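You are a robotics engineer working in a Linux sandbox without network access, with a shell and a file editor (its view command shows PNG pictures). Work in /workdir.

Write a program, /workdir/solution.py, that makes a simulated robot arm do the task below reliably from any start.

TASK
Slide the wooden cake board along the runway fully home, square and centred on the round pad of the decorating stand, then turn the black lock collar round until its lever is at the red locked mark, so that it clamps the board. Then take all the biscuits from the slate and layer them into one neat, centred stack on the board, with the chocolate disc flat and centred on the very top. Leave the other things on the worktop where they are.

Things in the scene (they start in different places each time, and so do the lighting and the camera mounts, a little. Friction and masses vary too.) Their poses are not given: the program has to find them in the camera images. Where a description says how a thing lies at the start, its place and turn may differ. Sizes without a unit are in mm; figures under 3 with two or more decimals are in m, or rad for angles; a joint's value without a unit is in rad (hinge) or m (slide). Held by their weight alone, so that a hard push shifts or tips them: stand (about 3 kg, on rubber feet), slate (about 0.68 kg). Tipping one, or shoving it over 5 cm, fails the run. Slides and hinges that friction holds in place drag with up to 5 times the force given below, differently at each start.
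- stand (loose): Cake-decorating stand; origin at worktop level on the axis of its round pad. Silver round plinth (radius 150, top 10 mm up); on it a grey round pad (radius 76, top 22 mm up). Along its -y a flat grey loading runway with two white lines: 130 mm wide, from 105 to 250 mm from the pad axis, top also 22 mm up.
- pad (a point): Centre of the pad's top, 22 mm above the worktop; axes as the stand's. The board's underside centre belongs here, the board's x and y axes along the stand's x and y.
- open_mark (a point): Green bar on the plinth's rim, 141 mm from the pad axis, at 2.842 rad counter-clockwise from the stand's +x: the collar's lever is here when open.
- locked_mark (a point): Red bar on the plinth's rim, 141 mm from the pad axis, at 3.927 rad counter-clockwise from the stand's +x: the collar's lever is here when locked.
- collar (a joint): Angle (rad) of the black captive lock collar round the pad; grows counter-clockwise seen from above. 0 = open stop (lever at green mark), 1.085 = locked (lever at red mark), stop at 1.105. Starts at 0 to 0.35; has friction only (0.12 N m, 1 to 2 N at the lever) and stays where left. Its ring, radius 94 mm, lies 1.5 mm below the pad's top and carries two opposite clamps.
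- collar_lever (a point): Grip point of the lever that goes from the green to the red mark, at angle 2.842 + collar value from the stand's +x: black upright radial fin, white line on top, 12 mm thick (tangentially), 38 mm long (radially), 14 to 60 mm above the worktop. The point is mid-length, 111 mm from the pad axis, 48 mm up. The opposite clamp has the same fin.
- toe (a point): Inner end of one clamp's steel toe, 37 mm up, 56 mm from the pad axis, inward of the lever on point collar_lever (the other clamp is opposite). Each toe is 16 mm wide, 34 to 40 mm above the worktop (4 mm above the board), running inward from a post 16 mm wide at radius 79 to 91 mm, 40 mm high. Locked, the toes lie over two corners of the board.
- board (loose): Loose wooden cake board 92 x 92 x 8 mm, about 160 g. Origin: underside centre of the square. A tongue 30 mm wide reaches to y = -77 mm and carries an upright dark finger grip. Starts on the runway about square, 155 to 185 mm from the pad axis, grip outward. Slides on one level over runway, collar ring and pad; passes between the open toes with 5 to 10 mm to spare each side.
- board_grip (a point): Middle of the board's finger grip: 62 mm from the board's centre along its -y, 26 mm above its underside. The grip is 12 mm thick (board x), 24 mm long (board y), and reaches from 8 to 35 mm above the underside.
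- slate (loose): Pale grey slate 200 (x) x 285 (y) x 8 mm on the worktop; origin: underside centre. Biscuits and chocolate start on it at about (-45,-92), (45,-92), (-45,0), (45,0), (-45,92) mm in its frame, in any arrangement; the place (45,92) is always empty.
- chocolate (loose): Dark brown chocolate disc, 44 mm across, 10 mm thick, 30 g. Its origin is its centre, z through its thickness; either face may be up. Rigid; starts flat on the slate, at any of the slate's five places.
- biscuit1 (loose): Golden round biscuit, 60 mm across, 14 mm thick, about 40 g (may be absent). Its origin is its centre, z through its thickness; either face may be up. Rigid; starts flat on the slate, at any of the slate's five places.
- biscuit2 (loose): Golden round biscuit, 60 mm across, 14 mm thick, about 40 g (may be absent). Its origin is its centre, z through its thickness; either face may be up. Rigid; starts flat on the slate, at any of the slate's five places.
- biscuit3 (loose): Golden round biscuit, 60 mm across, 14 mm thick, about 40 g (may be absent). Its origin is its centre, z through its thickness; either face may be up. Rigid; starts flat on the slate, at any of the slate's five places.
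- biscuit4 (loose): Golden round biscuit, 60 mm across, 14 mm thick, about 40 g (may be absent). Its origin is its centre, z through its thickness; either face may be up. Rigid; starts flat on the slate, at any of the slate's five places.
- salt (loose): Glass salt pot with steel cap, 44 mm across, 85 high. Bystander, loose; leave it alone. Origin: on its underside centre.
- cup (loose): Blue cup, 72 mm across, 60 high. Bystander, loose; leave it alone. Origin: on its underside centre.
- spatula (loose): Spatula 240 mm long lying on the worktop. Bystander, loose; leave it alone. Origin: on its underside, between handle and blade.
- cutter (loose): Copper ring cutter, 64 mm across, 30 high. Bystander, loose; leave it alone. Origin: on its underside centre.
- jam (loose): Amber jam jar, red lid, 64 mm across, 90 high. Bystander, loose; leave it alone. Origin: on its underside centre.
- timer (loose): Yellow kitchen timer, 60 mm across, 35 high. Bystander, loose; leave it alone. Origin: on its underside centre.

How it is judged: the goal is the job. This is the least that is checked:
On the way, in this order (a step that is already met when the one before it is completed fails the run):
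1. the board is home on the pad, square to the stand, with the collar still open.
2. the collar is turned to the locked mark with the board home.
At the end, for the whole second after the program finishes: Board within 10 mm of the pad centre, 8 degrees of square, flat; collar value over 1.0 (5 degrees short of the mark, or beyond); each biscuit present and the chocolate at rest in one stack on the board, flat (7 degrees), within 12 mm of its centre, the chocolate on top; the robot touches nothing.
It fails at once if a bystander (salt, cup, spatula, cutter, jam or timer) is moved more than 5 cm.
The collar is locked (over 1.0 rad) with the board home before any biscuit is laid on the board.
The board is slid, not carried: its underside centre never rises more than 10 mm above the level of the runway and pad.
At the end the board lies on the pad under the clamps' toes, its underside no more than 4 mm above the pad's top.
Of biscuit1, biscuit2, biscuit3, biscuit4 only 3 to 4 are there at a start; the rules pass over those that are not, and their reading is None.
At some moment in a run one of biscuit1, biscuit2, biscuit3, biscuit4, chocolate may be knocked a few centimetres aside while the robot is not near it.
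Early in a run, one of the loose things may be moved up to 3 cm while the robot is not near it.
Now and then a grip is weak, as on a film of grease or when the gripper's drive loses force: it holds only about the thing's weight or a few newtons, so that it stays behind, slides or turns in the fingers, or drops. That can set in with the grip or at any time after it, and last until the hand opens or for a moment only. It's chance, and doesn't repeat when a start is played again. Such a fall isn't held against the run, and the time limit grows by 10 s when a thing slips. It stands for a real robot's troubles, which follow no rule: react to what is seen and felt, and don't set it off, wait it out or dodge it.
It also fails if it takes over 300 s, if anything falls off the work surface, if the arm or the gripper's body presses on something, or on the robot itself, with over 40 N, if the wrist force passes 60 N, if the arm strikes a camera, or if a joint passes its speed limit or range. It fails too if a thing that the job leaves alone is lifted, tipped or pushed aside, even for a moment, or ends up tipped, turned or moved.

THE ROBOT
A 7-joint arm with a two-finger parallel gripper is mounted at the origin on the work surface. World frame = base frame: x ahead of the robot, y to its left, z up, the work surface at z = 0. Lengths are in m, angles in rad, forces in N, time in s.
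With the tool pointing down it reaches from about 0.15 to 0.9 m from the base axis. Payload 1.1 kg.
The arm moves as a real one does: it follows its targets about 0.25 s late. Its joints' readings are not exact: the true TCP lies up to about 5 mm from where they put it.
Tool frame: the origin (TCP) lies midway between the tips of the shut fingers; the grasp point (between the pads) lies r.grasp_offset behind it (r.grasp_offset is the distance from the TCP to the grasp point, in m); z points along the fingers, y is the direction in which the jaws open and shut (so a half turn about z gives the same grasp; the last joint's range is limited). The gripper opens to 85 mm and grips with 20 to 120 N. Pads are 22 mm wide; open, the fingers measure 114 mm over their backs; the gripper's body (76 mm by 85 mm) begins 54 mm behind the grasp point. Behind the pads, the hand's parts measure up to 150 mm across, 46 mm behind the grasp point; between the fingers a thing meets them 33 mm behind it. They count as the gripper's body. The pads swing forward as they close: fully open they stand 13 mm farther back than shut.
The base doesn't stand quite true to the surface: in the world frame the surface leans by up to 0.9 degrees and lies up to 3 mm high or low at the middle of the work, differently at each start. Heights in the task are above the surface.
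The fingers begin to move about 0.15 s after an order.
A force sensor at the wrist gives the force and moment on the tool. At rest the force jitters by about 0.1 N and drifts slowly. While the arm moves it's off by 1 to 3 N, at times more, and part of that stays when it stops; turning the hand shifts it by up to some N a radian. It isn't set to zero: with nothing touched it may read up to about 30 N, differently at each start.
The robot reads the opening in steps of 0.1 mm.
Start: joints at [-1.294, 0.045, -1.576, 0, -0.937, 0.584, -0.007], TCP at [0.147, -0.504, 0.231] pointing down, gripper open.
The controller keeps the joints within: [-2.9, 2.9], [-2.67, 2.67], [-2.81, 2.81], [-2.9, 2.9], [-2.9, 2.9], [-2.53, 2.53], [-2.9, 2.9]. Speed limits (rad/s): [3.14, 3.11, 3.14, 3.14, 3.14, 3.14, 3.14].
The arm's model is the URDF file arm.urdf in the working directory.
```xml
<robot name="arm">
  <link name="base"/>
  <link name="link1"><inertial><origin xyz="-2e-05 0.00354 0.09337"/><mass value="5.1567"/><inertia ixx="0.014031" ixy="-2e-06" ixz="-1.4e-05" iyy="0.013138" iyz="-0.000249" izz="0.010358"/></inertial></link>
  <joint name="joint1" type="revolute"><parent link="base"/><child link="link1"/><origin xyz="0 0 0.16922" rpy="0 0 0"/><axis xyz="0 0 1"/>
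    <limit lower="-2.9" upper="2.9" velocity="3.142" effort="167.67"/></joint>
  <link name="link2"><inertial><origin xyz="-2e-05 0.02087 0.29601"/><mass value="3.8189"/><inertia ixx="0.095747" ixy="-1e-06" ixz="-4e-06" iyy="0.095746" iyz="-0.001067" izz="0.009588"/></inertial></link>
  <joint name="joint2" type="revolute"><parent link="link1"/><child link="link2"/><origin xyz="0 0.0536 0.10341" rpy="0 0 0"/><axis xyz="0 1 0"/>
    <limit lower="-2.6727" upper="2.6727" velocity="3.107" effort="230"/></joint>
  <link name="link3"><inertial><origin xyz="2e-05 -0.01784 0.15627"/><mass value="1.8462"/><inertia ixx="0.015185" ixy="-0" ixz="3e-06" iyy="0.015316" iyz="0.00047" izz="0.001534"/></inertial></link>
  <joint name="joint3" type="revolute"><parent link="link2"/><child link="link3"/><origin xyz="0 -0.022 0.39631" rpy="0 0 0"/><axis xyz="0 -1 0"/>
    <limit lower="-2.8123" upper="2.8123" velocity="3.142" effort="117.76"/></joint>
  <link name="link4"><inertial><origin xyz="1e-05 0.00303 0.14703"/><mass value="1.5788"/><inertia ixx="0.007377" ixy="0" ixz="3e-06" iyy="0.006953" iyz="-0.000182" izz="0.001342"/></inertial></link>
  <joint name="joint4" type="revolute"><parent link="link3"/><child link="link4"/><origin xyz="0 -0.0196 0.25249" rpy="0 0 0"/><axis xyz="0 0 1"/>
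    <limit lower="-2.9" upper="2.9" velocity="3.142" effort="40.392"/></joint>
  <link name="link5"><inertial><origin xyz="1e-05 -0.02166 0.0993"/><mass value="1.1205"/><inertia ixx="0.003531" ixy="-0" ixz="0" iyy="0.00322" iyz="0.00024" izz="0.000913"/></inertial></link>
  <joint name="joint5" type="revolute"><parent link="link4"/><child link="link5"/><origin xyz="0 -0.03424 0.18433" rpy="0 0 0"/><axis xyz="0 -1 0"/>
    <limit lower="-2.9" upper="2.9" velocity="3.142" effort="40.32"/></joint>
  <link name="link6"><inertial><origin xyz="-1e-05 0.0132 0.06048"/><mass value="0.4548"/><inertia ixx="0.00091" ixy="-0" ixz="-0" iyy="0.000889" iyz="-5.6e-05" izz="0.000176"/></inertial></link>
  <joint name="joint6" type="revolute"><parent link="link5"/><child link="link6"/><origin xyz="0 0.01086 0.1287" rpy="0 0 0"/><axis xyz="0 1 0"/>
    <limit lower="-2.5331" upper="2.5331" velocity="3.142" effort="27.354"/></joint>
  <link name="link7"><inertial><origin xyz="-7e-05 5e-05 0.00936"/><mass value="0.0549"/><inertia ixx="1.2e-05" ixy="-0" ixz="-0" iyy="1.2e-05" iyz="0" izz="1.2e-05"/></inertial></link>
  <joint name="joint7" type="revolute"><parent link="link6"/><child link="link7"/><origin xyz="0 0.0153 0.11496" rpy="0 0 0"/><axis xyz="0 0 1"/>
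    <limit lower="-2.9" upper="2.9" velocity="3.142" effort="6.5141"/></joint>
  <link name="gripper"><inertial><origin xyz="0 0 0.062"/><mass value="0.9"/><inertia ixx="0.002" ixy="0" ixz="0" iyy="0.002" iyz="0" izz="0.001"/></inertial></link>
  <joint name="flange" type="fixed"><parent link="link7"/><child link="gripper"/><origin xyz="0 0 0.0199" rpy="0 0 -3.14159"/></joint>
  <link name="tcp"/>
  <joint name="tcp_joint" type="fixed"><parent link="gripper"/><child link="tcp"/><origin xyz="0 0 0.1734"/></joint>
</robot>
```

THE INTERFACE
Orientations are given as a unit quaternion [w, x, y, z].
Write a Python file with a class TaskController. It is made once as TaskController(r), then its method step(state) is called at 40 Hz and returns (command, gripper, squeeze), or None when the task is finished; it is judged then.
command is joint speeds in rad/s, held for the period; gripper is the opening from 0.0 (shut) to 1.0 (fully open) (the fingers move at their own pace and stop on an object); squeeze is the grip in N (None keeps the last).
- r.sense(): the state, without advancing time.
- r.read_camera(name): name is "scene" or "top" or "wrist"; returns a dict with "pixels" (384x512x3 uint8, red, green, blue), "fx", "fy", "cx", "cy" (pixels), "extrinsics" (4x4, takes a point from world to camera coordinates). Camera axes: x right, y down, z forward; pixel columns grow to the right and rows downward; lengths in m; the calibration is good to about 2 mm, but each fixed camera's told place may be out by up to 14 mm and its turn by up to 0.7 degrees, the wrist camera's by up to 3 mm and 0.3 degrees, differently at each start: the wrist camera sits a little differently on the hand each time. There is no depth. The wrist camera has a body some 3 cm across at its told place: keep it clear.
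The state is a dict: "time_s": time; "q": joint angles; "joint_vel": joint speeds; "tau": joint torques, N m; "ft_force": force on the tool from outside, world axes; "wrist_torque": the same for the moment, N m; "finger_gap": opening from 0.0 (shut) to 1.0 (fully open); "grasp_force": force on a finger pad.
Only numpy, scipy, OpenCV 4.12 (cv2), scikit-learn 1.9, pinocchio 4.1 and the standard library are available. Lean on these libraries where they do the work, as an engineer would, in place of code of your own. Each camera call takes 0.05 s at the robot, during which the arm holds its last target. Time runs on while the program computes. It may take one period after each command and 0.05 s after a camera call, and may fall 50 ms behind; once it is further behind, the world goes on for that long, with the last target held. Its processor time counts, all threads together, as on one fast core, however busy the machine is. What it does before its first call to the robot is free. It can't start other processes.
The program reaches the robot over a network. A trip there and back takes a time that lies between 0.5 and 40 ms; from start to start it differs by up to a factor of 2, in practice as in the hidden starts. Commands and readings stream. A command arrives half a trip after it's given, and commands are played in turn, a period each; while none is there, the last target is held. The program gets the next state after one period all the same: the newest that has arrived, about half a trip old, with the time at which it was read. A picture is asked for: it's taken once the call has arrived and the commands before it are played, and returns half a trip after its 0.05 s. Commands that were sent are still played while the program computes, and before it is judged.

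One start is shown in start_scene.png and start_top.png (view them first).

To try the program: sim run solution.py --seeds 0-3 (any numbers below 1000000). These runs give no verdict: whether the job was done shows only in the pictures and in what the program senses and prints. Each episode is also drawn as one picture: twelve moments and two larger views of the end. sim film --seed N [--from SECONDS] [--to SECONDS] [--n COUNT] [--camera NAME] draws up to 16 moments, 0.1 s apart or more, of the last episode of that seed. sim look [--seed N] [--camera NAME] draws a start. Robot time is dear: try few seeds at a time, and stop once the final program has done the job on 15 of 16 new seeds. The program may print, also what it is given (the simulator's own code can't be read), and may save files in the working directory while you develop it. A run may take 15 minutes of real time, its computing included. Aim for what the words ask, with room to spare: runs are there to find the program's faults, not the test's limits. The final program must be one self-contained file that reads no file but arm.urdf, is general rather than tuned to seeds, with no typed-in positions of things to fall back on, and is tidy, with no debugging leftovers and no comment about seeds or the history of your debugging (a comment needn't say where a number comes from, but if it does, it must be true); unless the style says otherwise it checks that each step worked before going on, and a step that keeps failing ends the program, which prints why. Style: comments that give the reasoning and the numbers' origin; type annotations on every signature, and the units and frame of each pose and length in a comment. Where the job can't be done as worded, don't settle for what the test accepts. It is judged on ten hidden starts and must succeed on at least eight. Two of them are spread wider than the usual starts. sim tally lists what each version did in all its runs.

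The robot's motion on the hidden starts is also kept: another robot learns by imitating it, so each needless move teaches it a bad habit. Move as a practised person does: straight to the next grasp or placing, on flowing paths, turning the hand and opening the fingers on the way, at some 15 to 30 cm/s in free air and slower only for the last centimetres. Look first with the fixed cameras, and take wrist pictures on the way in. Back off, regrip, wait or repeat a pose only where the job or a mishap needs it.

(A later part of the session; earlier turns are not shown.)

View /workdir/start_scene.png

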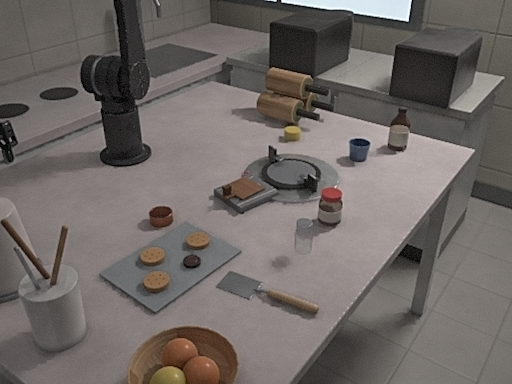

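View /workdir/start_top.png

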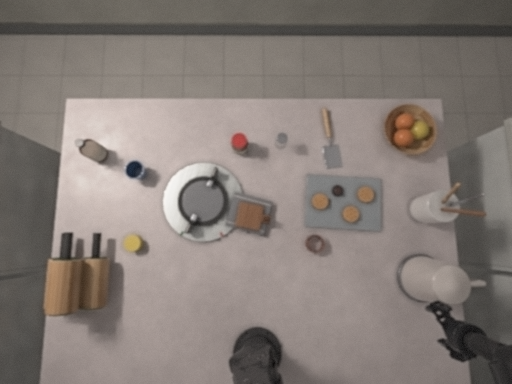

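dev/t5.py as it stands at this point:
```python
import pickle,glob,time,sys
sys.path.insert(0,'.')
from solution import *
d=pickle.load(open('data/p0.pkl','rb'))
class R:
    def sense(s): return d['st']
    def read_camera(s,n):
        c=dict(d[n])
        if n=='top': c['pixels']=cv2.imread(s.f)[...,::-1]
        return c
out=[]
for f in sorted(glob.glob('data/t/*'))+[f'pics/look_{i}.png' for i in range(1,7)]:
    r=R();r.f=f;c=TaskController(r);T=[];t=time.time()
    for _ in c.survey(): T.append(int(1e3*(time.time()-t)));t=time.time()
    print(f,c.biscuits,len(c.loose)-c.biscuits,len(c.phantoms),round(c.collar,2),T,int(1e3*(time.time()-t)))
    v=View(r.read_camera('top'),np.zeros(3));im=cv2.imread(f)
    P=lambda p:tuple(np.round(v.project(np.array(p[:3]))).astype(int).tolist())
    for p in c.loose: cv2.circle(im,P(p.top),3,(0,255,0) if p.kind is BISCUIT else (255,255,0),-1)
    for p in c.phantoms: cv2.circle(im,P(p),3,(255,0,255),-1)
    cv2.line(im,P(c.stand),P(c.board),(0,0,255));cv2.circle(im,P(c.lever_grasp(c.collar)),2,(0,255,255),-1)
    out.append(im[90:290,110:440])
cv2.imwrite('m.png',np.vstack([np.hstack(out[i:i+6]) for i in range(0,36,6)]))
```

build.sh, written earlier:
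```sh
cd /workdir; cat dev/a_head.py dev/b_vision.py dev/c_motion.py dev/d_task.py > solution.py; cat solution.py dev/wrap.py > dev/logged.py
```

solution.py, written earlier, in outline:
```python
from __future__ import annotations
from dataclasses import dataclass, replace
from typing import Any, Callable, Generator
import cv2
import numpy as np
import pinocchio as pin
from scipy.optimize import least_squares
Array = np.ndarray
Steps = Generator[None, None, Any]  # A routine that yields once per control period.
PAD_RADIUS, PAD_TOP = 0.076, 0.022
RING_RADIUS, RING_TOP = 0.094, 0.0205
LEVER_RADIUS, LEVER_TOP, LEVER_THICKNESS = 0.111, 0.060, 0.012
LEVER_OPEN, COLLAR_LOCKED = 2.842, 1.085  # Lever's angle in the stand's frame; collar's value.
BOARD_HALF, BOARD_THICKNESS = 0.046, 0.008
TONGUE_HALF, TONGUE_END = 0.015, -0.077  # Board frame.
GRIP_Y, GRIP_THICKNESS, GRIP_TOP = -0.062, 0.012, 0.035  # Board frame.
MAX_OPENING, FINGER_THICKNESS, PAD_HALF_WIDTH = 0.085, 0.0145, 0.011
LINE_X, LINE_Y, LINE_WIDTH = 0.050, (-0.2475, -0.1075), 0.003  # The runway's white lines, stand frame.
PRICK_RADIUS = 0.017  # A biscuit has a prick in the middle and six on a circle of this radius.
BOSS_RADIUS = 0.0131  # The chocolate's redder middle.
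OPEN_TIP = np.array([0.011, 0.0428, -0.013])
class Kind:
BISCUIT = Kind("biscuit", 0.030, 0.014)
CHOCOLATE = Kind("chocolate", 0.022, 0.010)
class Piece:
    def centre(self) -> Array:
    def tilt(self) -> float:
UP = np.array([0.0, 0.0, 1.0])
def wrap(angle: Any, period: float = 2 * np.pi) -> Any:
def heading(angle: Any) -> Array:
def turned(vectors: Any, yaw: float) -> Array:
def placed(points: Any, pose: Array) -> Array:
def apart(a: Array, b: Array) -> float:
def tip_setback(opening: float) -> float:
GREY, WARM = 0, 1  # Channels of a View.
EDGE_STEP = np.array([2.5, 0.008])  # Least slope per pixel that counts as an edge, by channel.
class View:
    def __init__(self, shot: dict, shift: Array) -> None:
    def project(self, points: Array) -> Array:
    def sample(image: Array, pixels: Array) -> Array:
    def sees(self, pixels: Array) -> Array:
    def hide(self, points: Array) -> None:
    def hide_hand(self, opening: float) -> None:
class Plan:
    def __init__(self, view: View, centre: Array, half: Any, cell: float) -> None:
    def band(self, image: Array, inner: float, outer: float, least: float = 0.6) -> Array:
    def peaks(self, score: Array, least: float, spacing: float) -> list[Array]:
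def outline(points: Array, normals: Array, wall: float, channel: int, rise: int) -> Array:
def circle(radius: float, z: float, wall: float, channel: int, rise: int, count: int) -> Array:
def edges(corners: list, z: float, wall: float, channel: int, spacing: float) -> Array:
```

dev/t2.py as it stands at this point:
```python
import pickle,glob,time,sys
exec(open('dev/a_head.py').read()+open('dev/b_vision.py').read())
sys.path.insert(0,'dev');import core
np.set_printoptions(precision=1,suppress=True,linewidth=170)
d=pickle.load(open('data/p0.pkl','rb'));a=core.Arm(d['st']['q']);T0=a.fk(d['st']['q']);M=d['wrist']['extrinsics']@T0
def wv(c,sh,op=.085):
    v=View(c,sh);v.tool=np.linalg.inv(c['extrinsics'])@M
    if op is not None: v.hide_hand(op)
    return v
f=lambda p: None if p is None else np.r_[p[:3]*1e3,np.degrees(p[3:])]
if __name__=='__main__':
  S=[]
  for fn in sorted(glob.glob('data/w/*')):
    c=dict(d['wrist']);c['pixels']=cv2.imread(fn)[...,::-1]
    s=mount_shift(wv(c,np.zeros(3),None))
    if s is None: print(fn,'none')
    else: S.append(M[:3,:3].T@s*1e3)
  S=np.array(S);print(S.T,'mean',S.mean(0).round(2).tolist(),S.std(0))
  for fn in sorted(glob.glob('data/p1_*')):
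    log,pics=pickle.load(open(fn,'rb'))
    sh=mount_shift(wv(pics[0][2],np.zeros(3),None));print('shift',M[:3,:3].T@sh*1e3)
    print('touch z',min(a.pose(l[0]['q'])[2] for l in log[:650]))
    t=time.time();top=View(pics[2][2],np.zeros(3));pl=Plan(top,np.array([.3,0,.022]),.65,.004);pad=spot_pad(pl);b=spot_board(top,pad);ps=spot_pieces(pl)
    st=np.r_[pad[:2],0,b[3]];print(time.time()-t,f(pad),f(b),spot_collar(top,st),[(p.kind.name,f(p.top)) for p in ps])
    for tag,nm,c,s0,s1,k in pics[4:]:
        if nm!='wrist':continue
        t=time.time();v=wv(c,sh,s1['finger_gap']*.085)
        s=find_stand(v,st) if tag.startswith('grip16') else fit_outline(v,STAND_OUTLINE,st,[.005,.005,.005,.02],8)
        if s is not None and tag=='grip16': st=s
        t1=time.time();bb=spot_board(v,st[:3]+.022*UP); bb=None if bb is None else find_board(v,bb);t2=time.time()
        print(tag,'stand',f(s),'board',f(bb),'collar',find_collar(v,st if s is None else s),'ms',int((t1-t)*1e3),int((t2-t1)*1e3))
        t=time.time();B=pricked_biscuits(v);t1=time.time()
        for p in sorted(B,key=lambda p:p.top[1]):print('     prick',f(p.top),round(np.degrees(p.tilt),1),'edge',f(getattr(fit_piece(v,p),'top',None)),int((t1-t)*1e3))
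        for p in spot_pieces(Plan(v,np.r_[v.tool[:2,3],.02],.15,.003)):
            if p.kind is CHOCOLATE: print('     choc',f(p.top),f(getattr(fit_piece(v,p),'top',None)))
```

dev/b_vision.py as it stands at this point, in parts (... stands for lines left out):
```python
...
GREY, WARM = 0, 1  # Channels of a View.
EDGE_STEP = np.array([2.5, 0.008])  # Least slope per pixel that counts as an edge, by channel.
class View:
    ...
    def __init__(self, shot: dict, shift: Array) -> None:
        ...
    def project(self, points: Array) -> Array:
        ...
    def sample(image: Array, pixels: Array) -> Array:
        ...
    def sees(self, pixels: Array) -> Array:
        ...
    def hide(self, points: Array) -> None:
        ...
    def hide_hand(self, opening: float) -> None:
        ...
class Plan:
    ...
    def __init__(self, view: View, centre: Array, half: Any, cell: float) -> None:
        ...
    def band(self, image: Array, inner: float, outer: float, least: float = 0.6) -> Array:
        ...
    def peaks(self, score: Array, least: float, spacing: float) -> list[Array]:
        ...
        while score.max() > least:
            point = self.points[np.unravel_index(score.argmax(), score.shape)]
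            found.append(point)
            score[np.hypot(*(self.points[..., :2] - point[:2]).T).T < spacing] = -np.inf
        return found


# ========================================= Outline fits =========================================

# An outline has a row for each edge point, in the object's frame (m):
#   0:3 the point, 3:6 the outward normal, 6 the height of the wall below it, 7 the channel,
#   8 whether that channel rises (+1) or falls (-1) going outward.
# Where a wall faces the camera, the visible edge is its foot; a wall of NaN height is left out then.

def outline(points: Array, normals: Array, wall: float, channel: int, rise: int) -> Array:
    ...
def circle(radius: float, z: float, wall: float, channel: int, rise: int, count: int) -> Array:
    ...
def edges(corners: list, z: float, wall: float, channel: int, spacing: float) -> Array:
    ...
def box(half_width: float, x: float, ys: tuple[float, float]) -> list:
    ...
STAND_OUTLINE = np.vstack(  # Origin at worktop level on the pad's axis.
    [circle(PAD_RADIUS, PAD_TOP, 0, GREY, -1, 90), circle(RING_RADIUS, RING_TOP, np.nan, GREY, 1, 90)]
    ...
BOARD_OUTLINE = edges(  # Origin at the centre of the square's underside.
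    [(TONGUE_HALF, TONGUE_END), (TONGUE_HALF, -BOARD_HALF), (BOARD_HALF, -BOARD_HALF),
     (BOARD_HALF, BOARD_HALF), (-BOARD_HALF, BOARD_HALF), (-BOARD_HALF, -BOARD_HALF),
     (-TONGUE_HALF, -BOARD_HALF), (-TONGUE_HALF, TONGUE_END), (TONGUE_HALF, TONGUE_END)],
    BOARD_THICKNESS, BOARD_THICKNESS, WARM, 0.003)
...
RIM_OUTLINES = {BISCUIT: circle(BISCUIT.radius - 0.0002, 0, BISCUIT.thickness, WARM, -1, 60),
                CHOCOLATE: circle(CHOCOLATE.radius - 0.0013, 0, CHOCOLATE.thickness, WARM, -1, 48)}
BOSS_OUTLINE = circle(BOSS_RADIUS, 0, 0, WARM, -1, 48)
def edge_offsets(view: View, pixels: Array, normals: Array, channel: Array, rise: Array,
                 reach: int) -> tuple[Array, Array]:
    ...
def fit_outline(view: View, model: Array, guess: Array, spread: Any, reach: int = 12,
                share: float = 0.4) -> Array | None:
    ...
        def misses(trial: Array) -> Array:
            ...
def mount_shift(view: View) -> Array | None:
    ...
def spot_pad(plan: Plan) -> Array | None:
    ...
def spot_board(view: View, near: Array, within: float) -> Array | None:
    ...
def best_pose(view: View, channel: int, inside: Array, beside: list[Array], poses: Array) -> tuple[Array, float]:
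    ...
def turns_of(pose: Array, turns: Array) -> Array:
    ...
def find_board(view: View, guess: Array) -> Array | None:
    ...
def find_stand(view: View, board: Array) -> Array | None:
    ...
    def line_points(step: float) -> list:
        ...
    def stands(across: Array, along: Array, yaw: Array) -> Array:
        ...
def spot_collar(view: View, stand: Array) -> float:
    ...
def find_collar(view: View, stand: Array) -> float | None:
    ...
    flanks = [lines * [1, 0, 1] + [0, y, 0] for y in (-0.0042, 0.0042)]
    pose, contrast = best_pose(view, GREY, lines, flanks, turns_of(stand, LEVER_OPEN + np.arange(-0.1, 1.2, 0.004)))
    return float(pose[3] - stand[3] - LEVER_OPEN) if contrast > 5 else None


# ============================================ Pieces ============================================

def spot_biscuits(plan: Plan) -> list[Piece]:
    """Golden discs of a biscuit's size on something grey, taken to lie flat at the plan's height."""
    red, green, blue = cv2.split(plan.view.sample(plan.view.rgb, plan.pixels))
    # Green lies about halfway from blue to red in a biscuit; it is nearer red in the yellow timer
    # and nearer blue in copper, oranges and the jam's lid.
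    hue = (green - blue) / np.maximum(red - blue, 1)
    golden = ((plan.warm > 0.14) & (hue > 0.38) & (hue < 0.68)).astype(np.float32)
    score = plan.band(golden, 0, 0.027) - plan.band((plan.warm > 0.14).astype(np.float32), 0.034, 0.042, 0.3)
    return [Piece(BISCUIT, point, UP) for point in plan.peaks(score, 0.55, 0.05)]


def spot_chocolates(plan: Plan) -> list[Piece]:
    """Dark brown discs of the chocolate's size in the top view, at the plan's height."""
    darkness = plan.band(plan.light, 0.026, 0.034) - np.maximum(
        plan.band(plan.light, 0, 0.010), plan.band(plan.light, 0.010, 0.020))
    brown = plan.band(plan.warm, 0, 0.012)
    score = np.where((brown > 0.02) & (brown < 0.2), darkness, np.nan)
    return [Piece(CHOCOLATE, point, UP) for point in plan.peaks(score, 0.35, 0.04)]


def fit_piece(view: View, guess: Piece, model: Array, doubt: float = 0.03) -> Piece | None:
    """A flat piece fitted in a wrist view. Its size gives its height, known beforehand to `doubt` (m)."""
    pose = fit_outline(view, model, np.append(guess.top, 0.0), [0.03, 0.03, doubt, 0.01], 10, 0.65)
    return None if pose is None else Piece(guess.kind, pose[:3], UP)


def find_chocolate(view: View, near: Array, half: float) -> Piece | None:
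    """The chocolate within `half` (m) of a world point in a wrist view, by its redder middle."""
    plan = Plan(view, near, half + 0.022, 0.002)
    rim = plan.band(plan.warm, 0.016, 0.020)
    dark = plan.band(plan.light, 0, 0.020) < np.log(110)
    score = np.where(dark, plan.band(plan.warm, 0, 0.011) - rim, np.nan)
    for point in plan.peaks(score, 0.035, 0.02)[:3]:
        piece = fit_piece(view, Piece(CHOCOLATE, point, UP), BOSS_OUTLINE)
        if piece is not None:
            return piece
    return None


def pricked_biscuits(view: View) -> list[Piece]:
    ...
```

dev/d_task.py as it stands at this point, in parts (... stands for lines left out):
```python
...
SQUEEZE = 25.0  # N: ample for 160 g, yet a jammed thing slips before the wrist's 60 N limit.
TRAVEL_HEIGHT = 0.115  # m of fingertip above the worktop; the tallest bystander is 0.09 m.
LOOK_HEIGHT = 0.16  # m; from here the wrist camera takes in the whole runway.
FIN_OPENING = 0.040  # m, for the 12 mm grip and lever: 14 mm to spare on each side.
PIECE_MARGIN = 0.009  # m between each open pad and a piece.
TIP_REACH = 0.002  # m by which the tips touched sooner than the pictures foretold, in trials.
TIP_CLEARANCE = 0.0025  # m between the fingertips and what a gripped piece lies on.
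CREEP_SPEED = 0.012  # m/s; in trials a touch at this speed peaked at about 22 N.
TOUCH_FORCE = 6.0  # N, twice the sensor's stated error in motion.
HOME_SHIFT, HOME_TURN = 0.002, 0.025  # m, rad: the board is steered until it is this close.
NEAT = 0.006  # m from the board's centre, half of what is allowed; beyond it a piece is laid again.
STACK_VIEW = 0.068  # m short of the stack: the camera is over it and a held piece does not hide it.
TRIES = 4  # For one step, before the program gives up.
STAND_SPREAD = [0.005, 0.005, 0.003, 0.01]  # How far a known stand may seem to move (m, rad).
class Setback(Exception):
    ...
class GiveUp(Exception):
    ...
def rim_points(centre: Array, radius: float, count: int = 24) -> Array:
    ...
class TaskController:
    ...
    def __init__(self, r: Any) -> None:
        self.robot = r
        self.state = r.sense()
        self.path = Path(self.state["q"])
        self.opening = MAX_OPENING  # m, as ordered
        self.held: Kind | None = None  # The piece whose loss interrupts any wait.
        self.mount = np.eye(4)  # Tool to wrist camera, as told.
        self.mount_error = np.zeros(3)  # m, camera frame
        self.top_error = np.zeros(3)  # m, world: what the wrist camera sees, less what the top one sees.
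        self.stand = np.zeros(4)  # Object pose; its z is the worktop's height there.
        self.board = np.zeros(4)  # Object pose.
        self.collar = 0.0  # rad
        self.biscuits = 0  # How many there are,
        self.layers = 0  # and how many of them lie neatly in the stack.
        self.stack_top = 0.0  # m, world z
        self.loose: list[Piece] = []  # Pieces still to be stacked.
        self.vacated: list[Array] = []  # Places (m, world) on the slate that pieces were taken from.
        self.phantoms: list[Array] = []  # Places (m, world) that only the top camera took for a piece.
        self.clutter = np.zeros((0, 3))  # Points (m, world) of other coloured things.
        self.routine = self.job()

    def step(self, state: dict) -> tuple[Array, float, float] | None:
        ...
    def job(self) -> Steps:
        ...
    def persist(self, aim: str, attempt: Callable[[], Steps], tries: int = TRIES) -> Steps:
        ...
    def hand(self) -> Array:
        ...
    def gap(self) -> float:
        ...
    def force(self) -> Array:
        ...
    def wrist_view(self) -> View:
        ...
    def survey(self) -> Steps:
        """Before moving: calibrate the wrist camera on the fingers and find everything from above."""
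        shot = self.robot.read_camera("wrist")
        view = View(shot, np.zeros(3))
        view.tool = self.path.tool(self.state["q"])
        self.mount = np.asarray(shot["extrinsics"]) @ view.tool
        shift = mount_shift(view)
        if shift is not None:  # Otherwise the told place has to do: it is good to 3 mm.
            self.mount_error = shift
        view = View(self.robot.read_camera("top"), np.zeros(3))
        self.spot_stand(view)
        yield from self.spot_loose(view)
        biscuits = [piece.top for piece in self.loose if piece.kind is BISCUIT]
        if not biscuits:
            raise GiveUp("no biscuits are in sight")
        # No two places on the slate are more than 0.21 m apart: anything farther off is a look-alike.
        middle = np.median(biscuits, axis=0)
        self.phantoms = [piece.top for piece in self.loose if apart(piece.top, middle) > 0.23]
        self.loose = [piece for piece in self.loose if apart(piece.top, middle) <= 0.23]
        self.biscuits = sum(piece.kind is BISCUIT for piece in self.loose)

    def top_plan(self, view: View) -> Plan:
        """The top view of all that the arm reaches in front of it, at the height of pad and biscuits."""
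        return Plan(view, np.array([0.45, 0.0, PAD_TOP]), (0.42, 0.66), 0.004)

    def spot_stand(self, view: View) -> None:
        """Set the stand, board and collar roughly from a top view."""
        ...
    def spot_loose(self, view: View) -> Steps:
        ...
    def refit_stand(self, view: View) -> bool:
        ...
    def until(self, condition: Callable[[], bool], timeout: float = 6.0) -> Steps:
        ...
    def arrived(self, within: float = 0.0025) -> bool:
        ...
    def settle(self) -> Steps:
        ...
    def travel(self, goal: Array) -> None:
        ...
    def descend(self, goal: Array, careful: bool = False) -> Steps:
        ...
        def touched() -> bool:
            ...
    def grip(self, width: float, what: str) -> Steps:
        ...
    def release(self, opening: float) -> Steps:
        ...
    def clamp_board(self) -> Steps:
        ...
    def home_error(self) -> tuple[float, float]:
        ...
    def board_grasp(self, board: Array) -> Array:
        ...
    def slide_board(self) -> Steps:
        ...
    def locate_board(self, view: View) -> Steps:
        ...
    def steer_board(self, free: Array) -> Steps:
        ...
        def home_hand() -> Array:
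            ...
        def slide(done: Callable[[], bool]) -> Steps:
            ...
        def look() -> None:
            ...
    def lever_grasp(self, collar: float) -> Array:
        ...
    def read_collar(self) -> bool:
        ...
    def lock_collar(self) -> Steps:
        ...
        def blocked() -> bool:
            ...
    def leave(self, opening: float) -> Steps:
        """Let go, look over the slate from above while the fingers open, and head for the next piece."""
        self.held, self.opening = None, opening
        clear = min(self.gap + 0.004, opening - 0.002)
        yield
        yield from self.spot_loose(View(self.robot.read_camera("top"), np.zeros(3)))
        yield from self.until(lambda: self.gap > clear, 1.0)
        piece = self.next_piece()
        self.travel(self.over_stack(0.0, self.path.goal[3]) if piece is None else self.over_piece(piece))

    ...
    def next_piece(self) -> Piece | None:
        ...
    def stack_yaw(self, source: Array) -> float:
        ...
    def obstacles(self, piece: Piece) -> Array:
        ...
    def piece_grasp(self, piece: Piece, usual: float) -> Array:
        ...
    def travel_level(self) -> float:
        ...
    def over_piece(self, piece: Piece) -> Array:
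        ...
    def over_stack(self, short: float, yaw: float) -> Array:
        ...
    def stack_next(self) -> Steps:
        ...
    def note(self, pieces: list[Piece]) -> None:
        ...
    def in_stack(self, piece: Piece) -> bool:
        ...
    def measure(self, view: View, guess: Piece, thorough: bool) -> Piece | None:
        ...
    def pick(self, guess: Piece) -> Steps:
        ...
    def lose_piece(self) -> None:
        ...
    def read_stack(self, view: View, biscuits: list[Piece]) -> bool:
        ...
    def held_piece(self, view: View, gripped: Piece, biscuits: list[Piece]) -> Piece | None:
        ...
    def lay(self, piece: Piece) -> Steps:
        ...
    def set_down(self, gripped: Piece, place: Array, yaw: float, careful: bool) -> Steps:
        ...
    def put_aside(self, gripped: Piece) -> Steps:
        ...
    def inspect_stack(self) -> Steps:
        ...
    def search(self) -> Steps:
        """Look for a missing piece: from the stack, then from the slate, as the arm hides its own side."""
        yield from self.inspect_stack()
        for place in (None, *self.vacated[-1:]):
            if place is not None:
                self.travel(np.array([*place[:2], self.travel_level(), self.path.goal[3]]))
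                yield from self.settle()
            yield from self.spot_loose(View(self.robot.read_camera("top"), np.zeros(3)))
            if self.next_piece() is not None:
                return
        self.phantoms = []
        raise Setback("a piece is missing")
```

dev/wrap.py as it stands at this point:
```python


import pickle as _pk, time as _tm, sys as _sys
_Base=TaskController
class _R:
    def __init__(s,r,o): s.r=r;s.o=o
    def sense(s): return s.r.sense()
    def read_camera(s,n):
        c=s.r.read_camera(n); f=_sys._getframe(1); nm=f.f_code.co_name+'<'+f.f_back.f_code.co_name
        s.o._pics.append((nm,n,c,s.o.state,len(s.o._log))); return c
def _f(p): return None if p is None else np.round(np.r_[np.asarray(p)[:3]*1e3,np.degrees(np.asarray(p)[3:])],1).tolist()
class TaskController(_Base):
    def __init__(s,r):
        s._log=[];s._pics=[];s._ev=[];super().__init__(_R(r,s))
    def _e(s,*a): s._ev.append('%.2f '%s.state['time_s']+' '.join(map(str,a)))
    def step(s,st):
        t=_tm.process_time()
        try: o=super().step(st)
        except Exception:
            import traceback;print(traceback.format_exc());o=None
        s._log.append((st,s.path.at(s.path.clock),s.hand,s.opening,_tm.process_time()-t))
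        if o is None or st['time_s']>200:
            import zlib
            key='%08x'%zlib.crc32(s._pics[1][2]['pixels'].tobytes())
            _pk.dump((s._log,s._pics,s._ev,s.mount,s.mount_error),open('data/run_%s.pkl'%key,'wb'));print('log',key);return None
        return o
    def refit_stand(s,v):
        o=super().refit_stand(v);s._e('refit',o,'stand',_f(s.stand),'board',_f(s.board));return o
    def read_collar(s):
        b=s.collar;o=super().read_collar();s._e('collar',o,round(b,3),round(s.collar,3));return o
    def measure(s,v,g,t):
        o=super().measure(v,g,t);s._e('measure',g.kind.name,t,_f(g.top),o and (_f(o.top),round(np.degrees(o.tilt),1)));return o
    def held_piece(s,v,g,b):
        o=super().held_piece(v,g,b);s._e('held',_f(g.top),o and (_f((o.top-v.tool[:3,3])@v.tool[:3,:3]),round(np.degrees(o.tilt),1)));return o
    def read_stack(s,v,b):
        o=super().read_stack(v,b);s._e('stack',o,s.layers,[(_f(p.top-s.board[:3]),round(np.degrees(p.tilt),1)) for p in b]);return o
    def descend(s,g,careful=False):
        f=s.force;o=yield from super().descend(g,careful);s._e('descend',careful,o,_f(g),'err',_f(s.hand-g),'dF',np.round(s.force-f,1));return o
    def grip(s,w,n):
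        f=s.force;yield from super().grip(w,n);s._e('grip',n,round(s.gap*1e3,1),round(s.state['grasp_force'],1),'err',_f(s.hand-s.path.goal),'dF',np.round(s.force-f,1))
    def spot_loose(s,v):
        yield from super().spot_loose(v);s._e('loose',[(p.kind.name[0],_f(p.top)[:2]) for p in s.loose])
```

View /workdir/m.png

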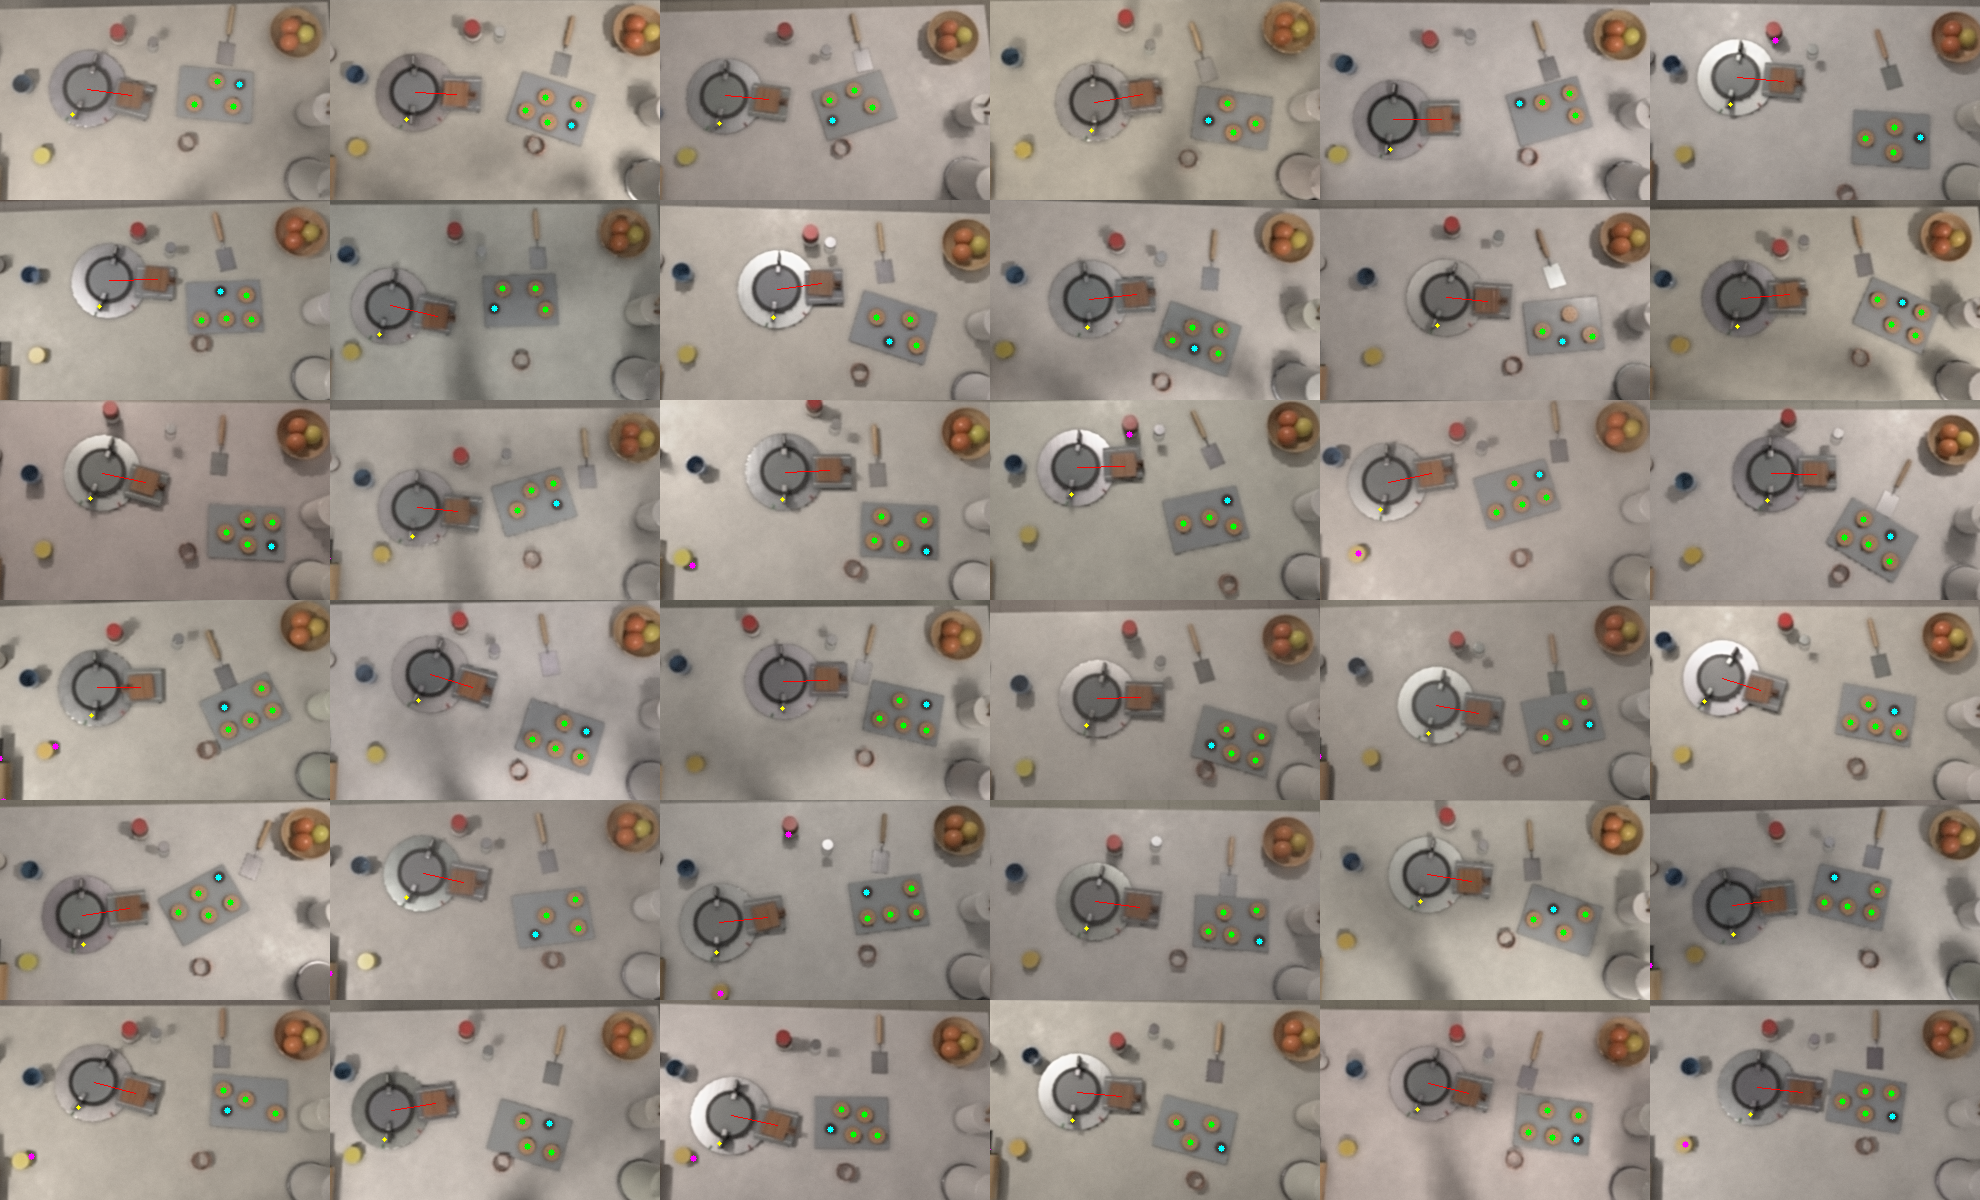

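```bash
cd /workdir; cat > dev/t6.py <<'E'
import pickle,glob,time,sys
sys.path.insert(0,'.')
from solution import *
d=pickle.load(open('data/p0.pkl','rb'))
for f in sorted(glob.glob('data/t/*')):
    c=dict(d['top']);c['pixels']=cv2.imread(f)[...,::-1]
    v=View(c,np.zeros(3));p=Plan(v,np.array([.45,0,.022]),(.42,.66),.004)
    rgb=v.sample(v.rgb,p.pixels); w=np.median(rgb[::4,::4].reshape(-1,3),0); rgb=rgb/w
    r,g,b=[p.band(np.ascontiguousarray(rgb[...,i]),0,.022) for i in range(3)]
    hue=(g-b)/(r-b)
    sc=np.minimum(p.band(p.warm,0,.012),p.band(p.warm,.018,.027))-p.band(p.warm,.034,.042)
    o=[]
    for q in p.peaks(sc,.08,.05):
        i=np.unravel_index(np.linalg.norm(p.points-q,axis=2).argmin(),sc.shape)
        o.append('%s%.2f/%.2f'%('*' if -.55<q[1]<-.05 and .32<q[0]<.68 else '',sc[i],hue[i]))
    dk=p.band(p.light,.026,.034)-np.maximum(p.band(p.light,0,.01),p.band(p.light,.01,.02));br=p.band(p.warm,0,.012)
    for q in spot_chocolates(p):
        i=np.unravel_index(np.linalg.norm(p.points-q.top,axis=2).argmin(),sc.shape)
        if -.55<q.top[1]<-.05:o.append('C%.2f/%.2f'%(dk[i],br[i]))
    print(f[-7:-4],*o)
E
python3 dev/t6.py
```

```text
100 0.16/-0.02 *0.15/0.48 *0.14/0.47 *0.14/0.47 0.12/0.95 C0.45/0.03
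101 0.19/-0.02 *0.17/0.47 *0.17/0.47 *0.16/0.47 *0.16/0.46 0.16/0.81 0.08/0.32 C0.54/0.04
102 0.18/0.01 0.16/0.92 *0.13/0.49 *0.13/0.49 *0.13/0.49 C0.43/0.04
103 0.17/0.83 *0.17/0.47 *0.17/0.47 *0.16/0.46 0.09/0.35 C0.61/0.06
104 0.19/0.00 0.17/0.90 *0.17/0.50 *0.16/0.49 *0.16/0.49 0.08/0.38 C0.62/0.07
105 0.18/0.82 0.18/0.00 *0.17/0.50 *0.17/0.50 *0.17/0.50 0.08/0.34 C0.58/0.06
106 0.22/-0.03 *0.17/0.46 *0.17/0.46 *0.17/0.46 *0.17/0.46 0.09/0.29 0.08/0.37 C0.67/0.05
107 0.22/-0.01 0.18/0.81 *0.17/0.45 *0.16/0.46 *0.16/0.45 0.09/0.34 0.09/0.35 C0.61/0.06
108 *0.18/0.48 *0.17/0.48 *0.17/0.47 0.17/0.87 0.15/-0.07 0.09/0.37 C0.64/0.05 C0.44/0.12
109 0.21/-0.00 0.19/0.86 *0.16/0.51 *0.16/0.51 *0.16/0.51 *0.15/0.50 0.08/0.37 C0.54/0.04
110 0.19/0.80 0.16/0.03 *0.14/0.47 *0.12/0.46 *0.11/0.45 0.09/0.35 C0.41/0.03
111 0.19/-0.02 *0.17/0.47 *0.17/0.47 0.17/0.75 *0.17/0.46 *0.16/0.46 0.09/0.41 C0.67/0.06
112 0.17/0.87 *0.17/0.53 *0.17/0.53 *0.17/0.53 *0.17/0.53 0.08/0.36 C0.60/0.06
113 0.21/0.00 0.16/0.80 *0.16/0.49 *0.15/0.49 *0.14/0.48 0.09/0.31 C0.52/0.04
114 *0.17/0.49 *0.17/0.49 *0.17/0.49 *0.17/0.49 0.16/0.93 0.09/0.34 C0.67/0.08
115 *0.17/0.46 *0.17/0.46 *0.17/0.46 0.14/0.82 0.10/0.31 0.10/0.00 C0.65/0.07
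116 0.18/-0.01 *0.15/0.48 *0.14/0.48 *0.13/0.47 0.13/0.77 *0.11/0.46 C0.36/0.03
117 0.21/0.80 *0.17/0.50 *0.17/0.50 *0.17/0.50 *0.16/0.49 0.13/0.38 0.08/0.32 C0.61/0.06 C0.44/0.16
118 0.23/-0.01 *0.17/0.49 *0.17/0.48 *0.17/0.49 *0.17/0.48 0.16/0.73 0.10/0.36 0.09/0.40 C0.63/0.06
119 0.17/0.87 *0.17/0.49 *0.17/0.49 *0.16/0.50 *0.16/0.49 0.09/0.40 0.08/0.34 C0.59/0.06
120 0.18/0.76 *0.17/0.49 *0.17/0.49 *0.17/0.49 *0.17/0.48 0.10/0.06 0.08/0.38 C0.64/0.07
121 0.17/0.01 0.15/0.92 *0.15/0.49 *0.15/0.49 *0.15/0.48 *0.15/0.48 C0.51/0.05
122 0.16/0.80 0.15/-0.01 *0.15/0.49 *0.14/0.49 *0.14/0.49 C0.45/0.03
123 0.18/0.82 *0.17/0.47 *0.17/0.47 *0.17/0.47 *0.17/0.47 0.08/0.32 0.08/0.08 C0.64/0.06
124 0.17/0.01 0.17/0.94 *0.17/0.50 *0.16/0.49 *0.15/0.49 *0.14/0.49 0.10/0.36 0.09/0.40 C0.55/0.05
125 *0.15/0.49 *0.15/0.49 *0.15/0.49 C0.48/0.03
126 0.19/0.72 *0.17/0.49 *0.17/0.49 *0.17/0.50 *0.16/0.49 0.13/0.05 0.10/0.38 0.08/0.41 C0.61/0.06
127 0.17/0.76 *0.16/0.49 *0.16/0.49 0.15/0.00 *0.15/0.49 *0.15/0.49 C0.56/0.05
128 0.19/0.75 *0.17/0.47 *0.17/0.47 *0.17/0.47 0.09/0.36 0.09/0.41 C0.64/0.07
129 0.22/-0.00 0.17/0.75 *0.17/0.49 *0.17/0.49 *0.17/0.49 *0.17/0.49 0.11/0.30 0.09/0.39 0.09/0.33 C0.61/0.05
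/workdir/dev/t6.py:10: RuntimeWarning: divide by zero encountered in divide
  hue=(g-b)/(r-b)
```

```bash
cd /workdir; python3 - <<'E'
s=open('dev/b_vision.py').read()
i=s.index('def spot_biscuits');j=s.index('def fit_piece')
s=s[:i]+'''def spot_biscuits(plan: Plan) -> list[Piece]:
    """Golden discs of a biscuit's size on something grey, taken to lie flat at the plan's height."""
    rgb = plan.view.sample(plan.view.rgb, plan.pixels) / np.median(plan.view.rgb[::8, ::8], axis=(0, 1))
    red, green, blue = cv2.split(cv2.blur(rgb, (round(0.036 / plan.cell),) * 2))
    # In sample top views green lay 0.45 to 0.53 of the way from blue to red in a biscuit, over 0.7
    # in the yellow timer, and under 0.42 in the other warm discs. Glare does not change that share.
    hue = (green - blue) / np.maximum(red - blue, 1e-3)
    warmth = np.minimum(plan.band(plan.warm, 0, 0.012), plan.band(plan.warm, 0.018, 0.027))
    warmth -= plan.band(plan.warm, 0.034, 0.042, 0.3)
    # The hue is judged only at the peaks, where the surroundings do not mix into it.
    return [Piece(BISCUIT, point, UP) for point in plan.peaks(warmth, 0.07, 0.05)
            if 0.42 < plan.value(hue, point) < 0.62]


def spot_chocolates(plan: Plan) -> list[Piece]:
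    """Dark brown discs of the chocolate's size at the plan's height, the likeliest first."""
    darkness = plan.band(plan.light, 0.026, 0.034) - np.maximum(
        plan.band(plan.light, 0, 0.010), plan.band(plan.light, 0.010, 0.020))
    brown = plan.band(plan.warm, 0, 0.012)
    return [Piece(CHOCOLATE, point, UP) for point in plan.peaks(darkness, 0.25, 0.04, 24)
            if 0.01 < plan.value(brown, point) < 0.11]


'''+s[j:]
i=s.index('    def peaks');j=s.index('# ========================================= Outline')
s=s[:i]+'''    def peaks(self, score: Array, least: float, spacing: float, most: int = 16) -> list[Array]:
        """World points (m) where the score peaks above `least`, best first, `spacing` (m) apart."""
        score = np.nan_to_num(score, nan=least).astype(np.float32)
        found: list[Array] = []
        while len(found) < most and score.max() > least + 1e-6:
            row, column = np.unravel_index(score.argmax(), score.shape)
            found.append(self.points[row, column])
            cv2.circle(score, (int(column), int(row)), int(spacing / self.cell), least, -1)
        return found

    def value(self, image: Array, point: Array) -> float:
        """An image's value in the cell at a world point (m)."""
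        column, row = np.round((point - self.points[0, 0])[:2] / self.cell).astype(int)
        return float(image[row, column])


'''+s[j:]
s=s.replace("0.2, 2.0)","0.2, 0.0, 1)").replace("0.1, 2.0)","0.1, 0.0, 1)").replace("plan.peaks(score, 0.035, 0.02)[:3]","plan.peaks(score, 0.035, 0.02, 3)")
open('dev/b_vision.py','w').write(s)

s=open('dev/d_task.py').read()
i=s.index('        yield from self.spot_loose(view)\n');j=s.index('    def top_plan')
s=s[:i]+'''        biscuits = [piece.top for piece in spot_biscuits(self.top_plan(view))]
        if not biscuits:
            raise GiveUp("no biscuits are in sight")
        self.slate = np.median(biscuits, axis=0)
        yield from self.spot_loose(view)
        self.biscuits = sum(piece.kind is BISCUIT for piece in self.loose)

'''+s[j:]
i=s.index('    def spot_loose');j=s.index('    def refit_stand')
s=s[:i]+'''    def spot_loose(self, view: View, anywhere: bool = False) -> Steps:
        """Renew the loose pieces and the clutter from a top view.

        Unless a piece is being searched for anywhere, only the slate and the places of known
        pieces count, which keeps look-alikes out.
        """
        def likely(piece: Piece) -> bool:
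            """Whether a spotted piece is worth going to."""
            return (apart(piece.top, self.board) > 0.09 and 0.2 < np.hypot(*piece.top[:2]) < 0.88
                    and all(apart(piece.top, place) > 0.02 for place in self.phantoms)
                    and (anywhere or apart(piece.top, self.slate) < SLATE_SPAN
                         or any(apart(piece.top, known.top) < 0.07 for known in self.loose)))

        plan = self.top_plan(view)
        yield
        spotted = list(filter(likely, spot_biscuits(plan)))
        yield
        spotted += list(filter(likely, spot_chocolates(plan)))[:1]
        coloured = plan.points[(np.abs(plan.warm) > 0.055) & (plan.seen > 0)]
        for piece in spotted:
            coloured = coloured[np.linalg.norm(coloured - piece.top, axis=1) > piece.kind.radius + 0.010]
            piece.top = piece.top + self.top_error
        coloured = coloured + self.top_error
        self.clutter = coloured[np.linalg.norm(coloured[:, :2] - self.board[:2], axis=1) > 0.1]
        # What lies by the stack is known better from the wrist camera, and the hand hides it from above.
        by_stack = [piece for piece in self.loose if apart(piece.top, self.board) < 0.15]
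        self.loose = spotted
        self.note(by_stack)

'''+s[j:]
s=s.replace("        self.loose: list","        self.slate = np.zeros(3)  # Middle (m, world) of the biscuits as they first lay.\n        self.loose: list")
s=s.replace("TRIES = 4 ","SLATE_SPAN = 0.24  # m: the slate's places are at most 0.21 apart, and a knock adds a little.\nTRIES = 4 ")
s=s.replace("""yield from self.spot_loose(View(self.robot.read_camera("top"), np.zeros(3)))
            if""","""yield from self.spot_loose(View(self.robot.read_camera("top"), np.zeros(3)), True)
            if""")
open('dev/d_task.py','w').write(s)
s=open('dev/wrap.py').read().replace("spot_loose(s,v)","spot_loose(s,v,*a)").replace("spot_loose(v)","spot_loose(v,*a)");open('dev/wrap.py','w').write(s)
E
sh dev/build.sh; python3 dev/t5.py | awk '{printf "%s:%s%s ", $1,$2,$3}'; echo; python3 dev/t5.py | tail -2
cat > dev/show.py <<'E'
import pickle,sys,numpy as np,cv2
np.set_printoptions(precision=1,suppress=True,linewidth=170)
log,pics,ev,M,sh=pickle.load(open(f'data/run_{sys.argv[1]}.pkl','rb'))
print('\n'.join(ev));print('cpu',sorted([(int(l[4]*1e3),round(l[0]['time_s'],1)) for l in log])[-8:], 'npics',len(pics))
ims=[]
for tag,n,c,st,k in pics:
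    if n=='top' and len(sys.argv)<3: continue
    im=cv2.resize(c['pixels'][...,::-1],None,fx=.65,fy=.65,interpolation=cv2.INTER_AREA);cv2.putText(im,'%.1f %s'%(st['time_s'],tag.split('<')[1]),(3,14),0,.5,(0,255,0),1);ims.append(im)
while len(ims)%6: ims.append(ims[0]*0)
cv2.imwrite('m.png',np.vstack([np.hstack(ims[i:i+6]) for i in range(0,len(ims),6)]))
E
sim run dev/logged.py --seeds 2
```

```text
data/t/100.png:31 data/t/101.png:41 data/t/102.png:31 data/t/103.png:31 data/t/104.png:31 data/t/105.png:31 data/t/106.png:41 data/t/107.png:31 data/t/108.png:31 data/t/109.png:41 data/t/110.png:31 data/t/111.png:41 data/t/112.png:41 data/t/113.png:31 data/t/114.png:41 data/t/115.png:31 data/t/116.png:41 data/t/117.png:41 data/t/118.png:41 data/t/119.png:41 data/t/120.png:41 data/t/121.png:41 data/t/122.png:31 data/t/123.png:41 data/t/124.png:41 data/t/125.png:31 data/t/126.png:41 data/t/127.png:41 data/t/128.png:31 data/t/129.png:41 pics/look_1.png:31 pics/look_2.png:31 pics/look_3.png:41 pics/look_4.png:31 pics/look_5.png:41 pics/look_6.png:41 
pics/look_5.png 4 1 0 0.24 [53, 10] 10
pics/look_6.png 4 1 0 0.26 [53, 10] 10
seed 2: ran (13.88 s)
  peaks (forces smoothed over 0.04 s; joint_speed as a share of its limit): {'wrist_N': 21.1, 'joint_speed': 0.33}
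  printed:
    Traceback (most recent call last):
      File "/workdir/dev/logged.py", line 1367, in step
        try: o=super().step(st)
               ~~~~~~~~~~~~^^^^
      File "/workdir/dev/logged.py", line 683, in step
        next(self.routine)
        ~~~~^^^^^^^^^^^^^^
      File "/workdir/dev/logged.py", line 694, in job
        yield from self.persist("clamp the board", self.clamp_board)
      File "/workdir/dev/logged.py", line 703, in persist
        return (yield from attempt())
                ^^^^^^^^^^^^^^^^^^^^
      File "/workdir/dev/logged.py", line 889, in clamp_board
        if not (yield from self.persist("lock the collar", self.lock_collar)):
                ^^^^^^^^^^^^^^^^^^^^^^^^^^^^^^^^^^^^^^^^^^^^^^^^^^^^^^^^^^^^
      File "/workdir/dev/logged.py", line 703, in persist
        return (yield from attempt())
                ^^^^^^^^^^^^^^^^^^^^
      File "/workdir/dev/logged.py", line 1044, in lock_collar
        yield from self.leave(FIN_OPENING)
      File "/workdir/dev/logged.py", line 1058, in leave
        self.travel(self.over_stack(0.0, self.path.goal[3]) if piece is None else self.over_piece(piece))
                                                                                  ~~~~~~~~~~~~~~~^^^^^^^
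      File "/workdir/dev/logged.py", line 1118, in over_piece
        pose = self.piece_grasp(piece, self.stack_yaw(piece.top))
                                       ~~~~~~~~~~~~~~^^^^^^^^^^^
      File "/workdir/dev/logged.py", line 1077, in stack_yaw
        bearing = np.arctan2(*(self.board - source)[1::-1])
                               ~~~~~~~~~~~^~~~~~~~
    ValueError: operands could not be broadcast together with shapes (4,) (3,) 
    
    log 5f407b2b
seed 2 drawn, picture: /workdir/pics/film_4_2.png
1 run
```

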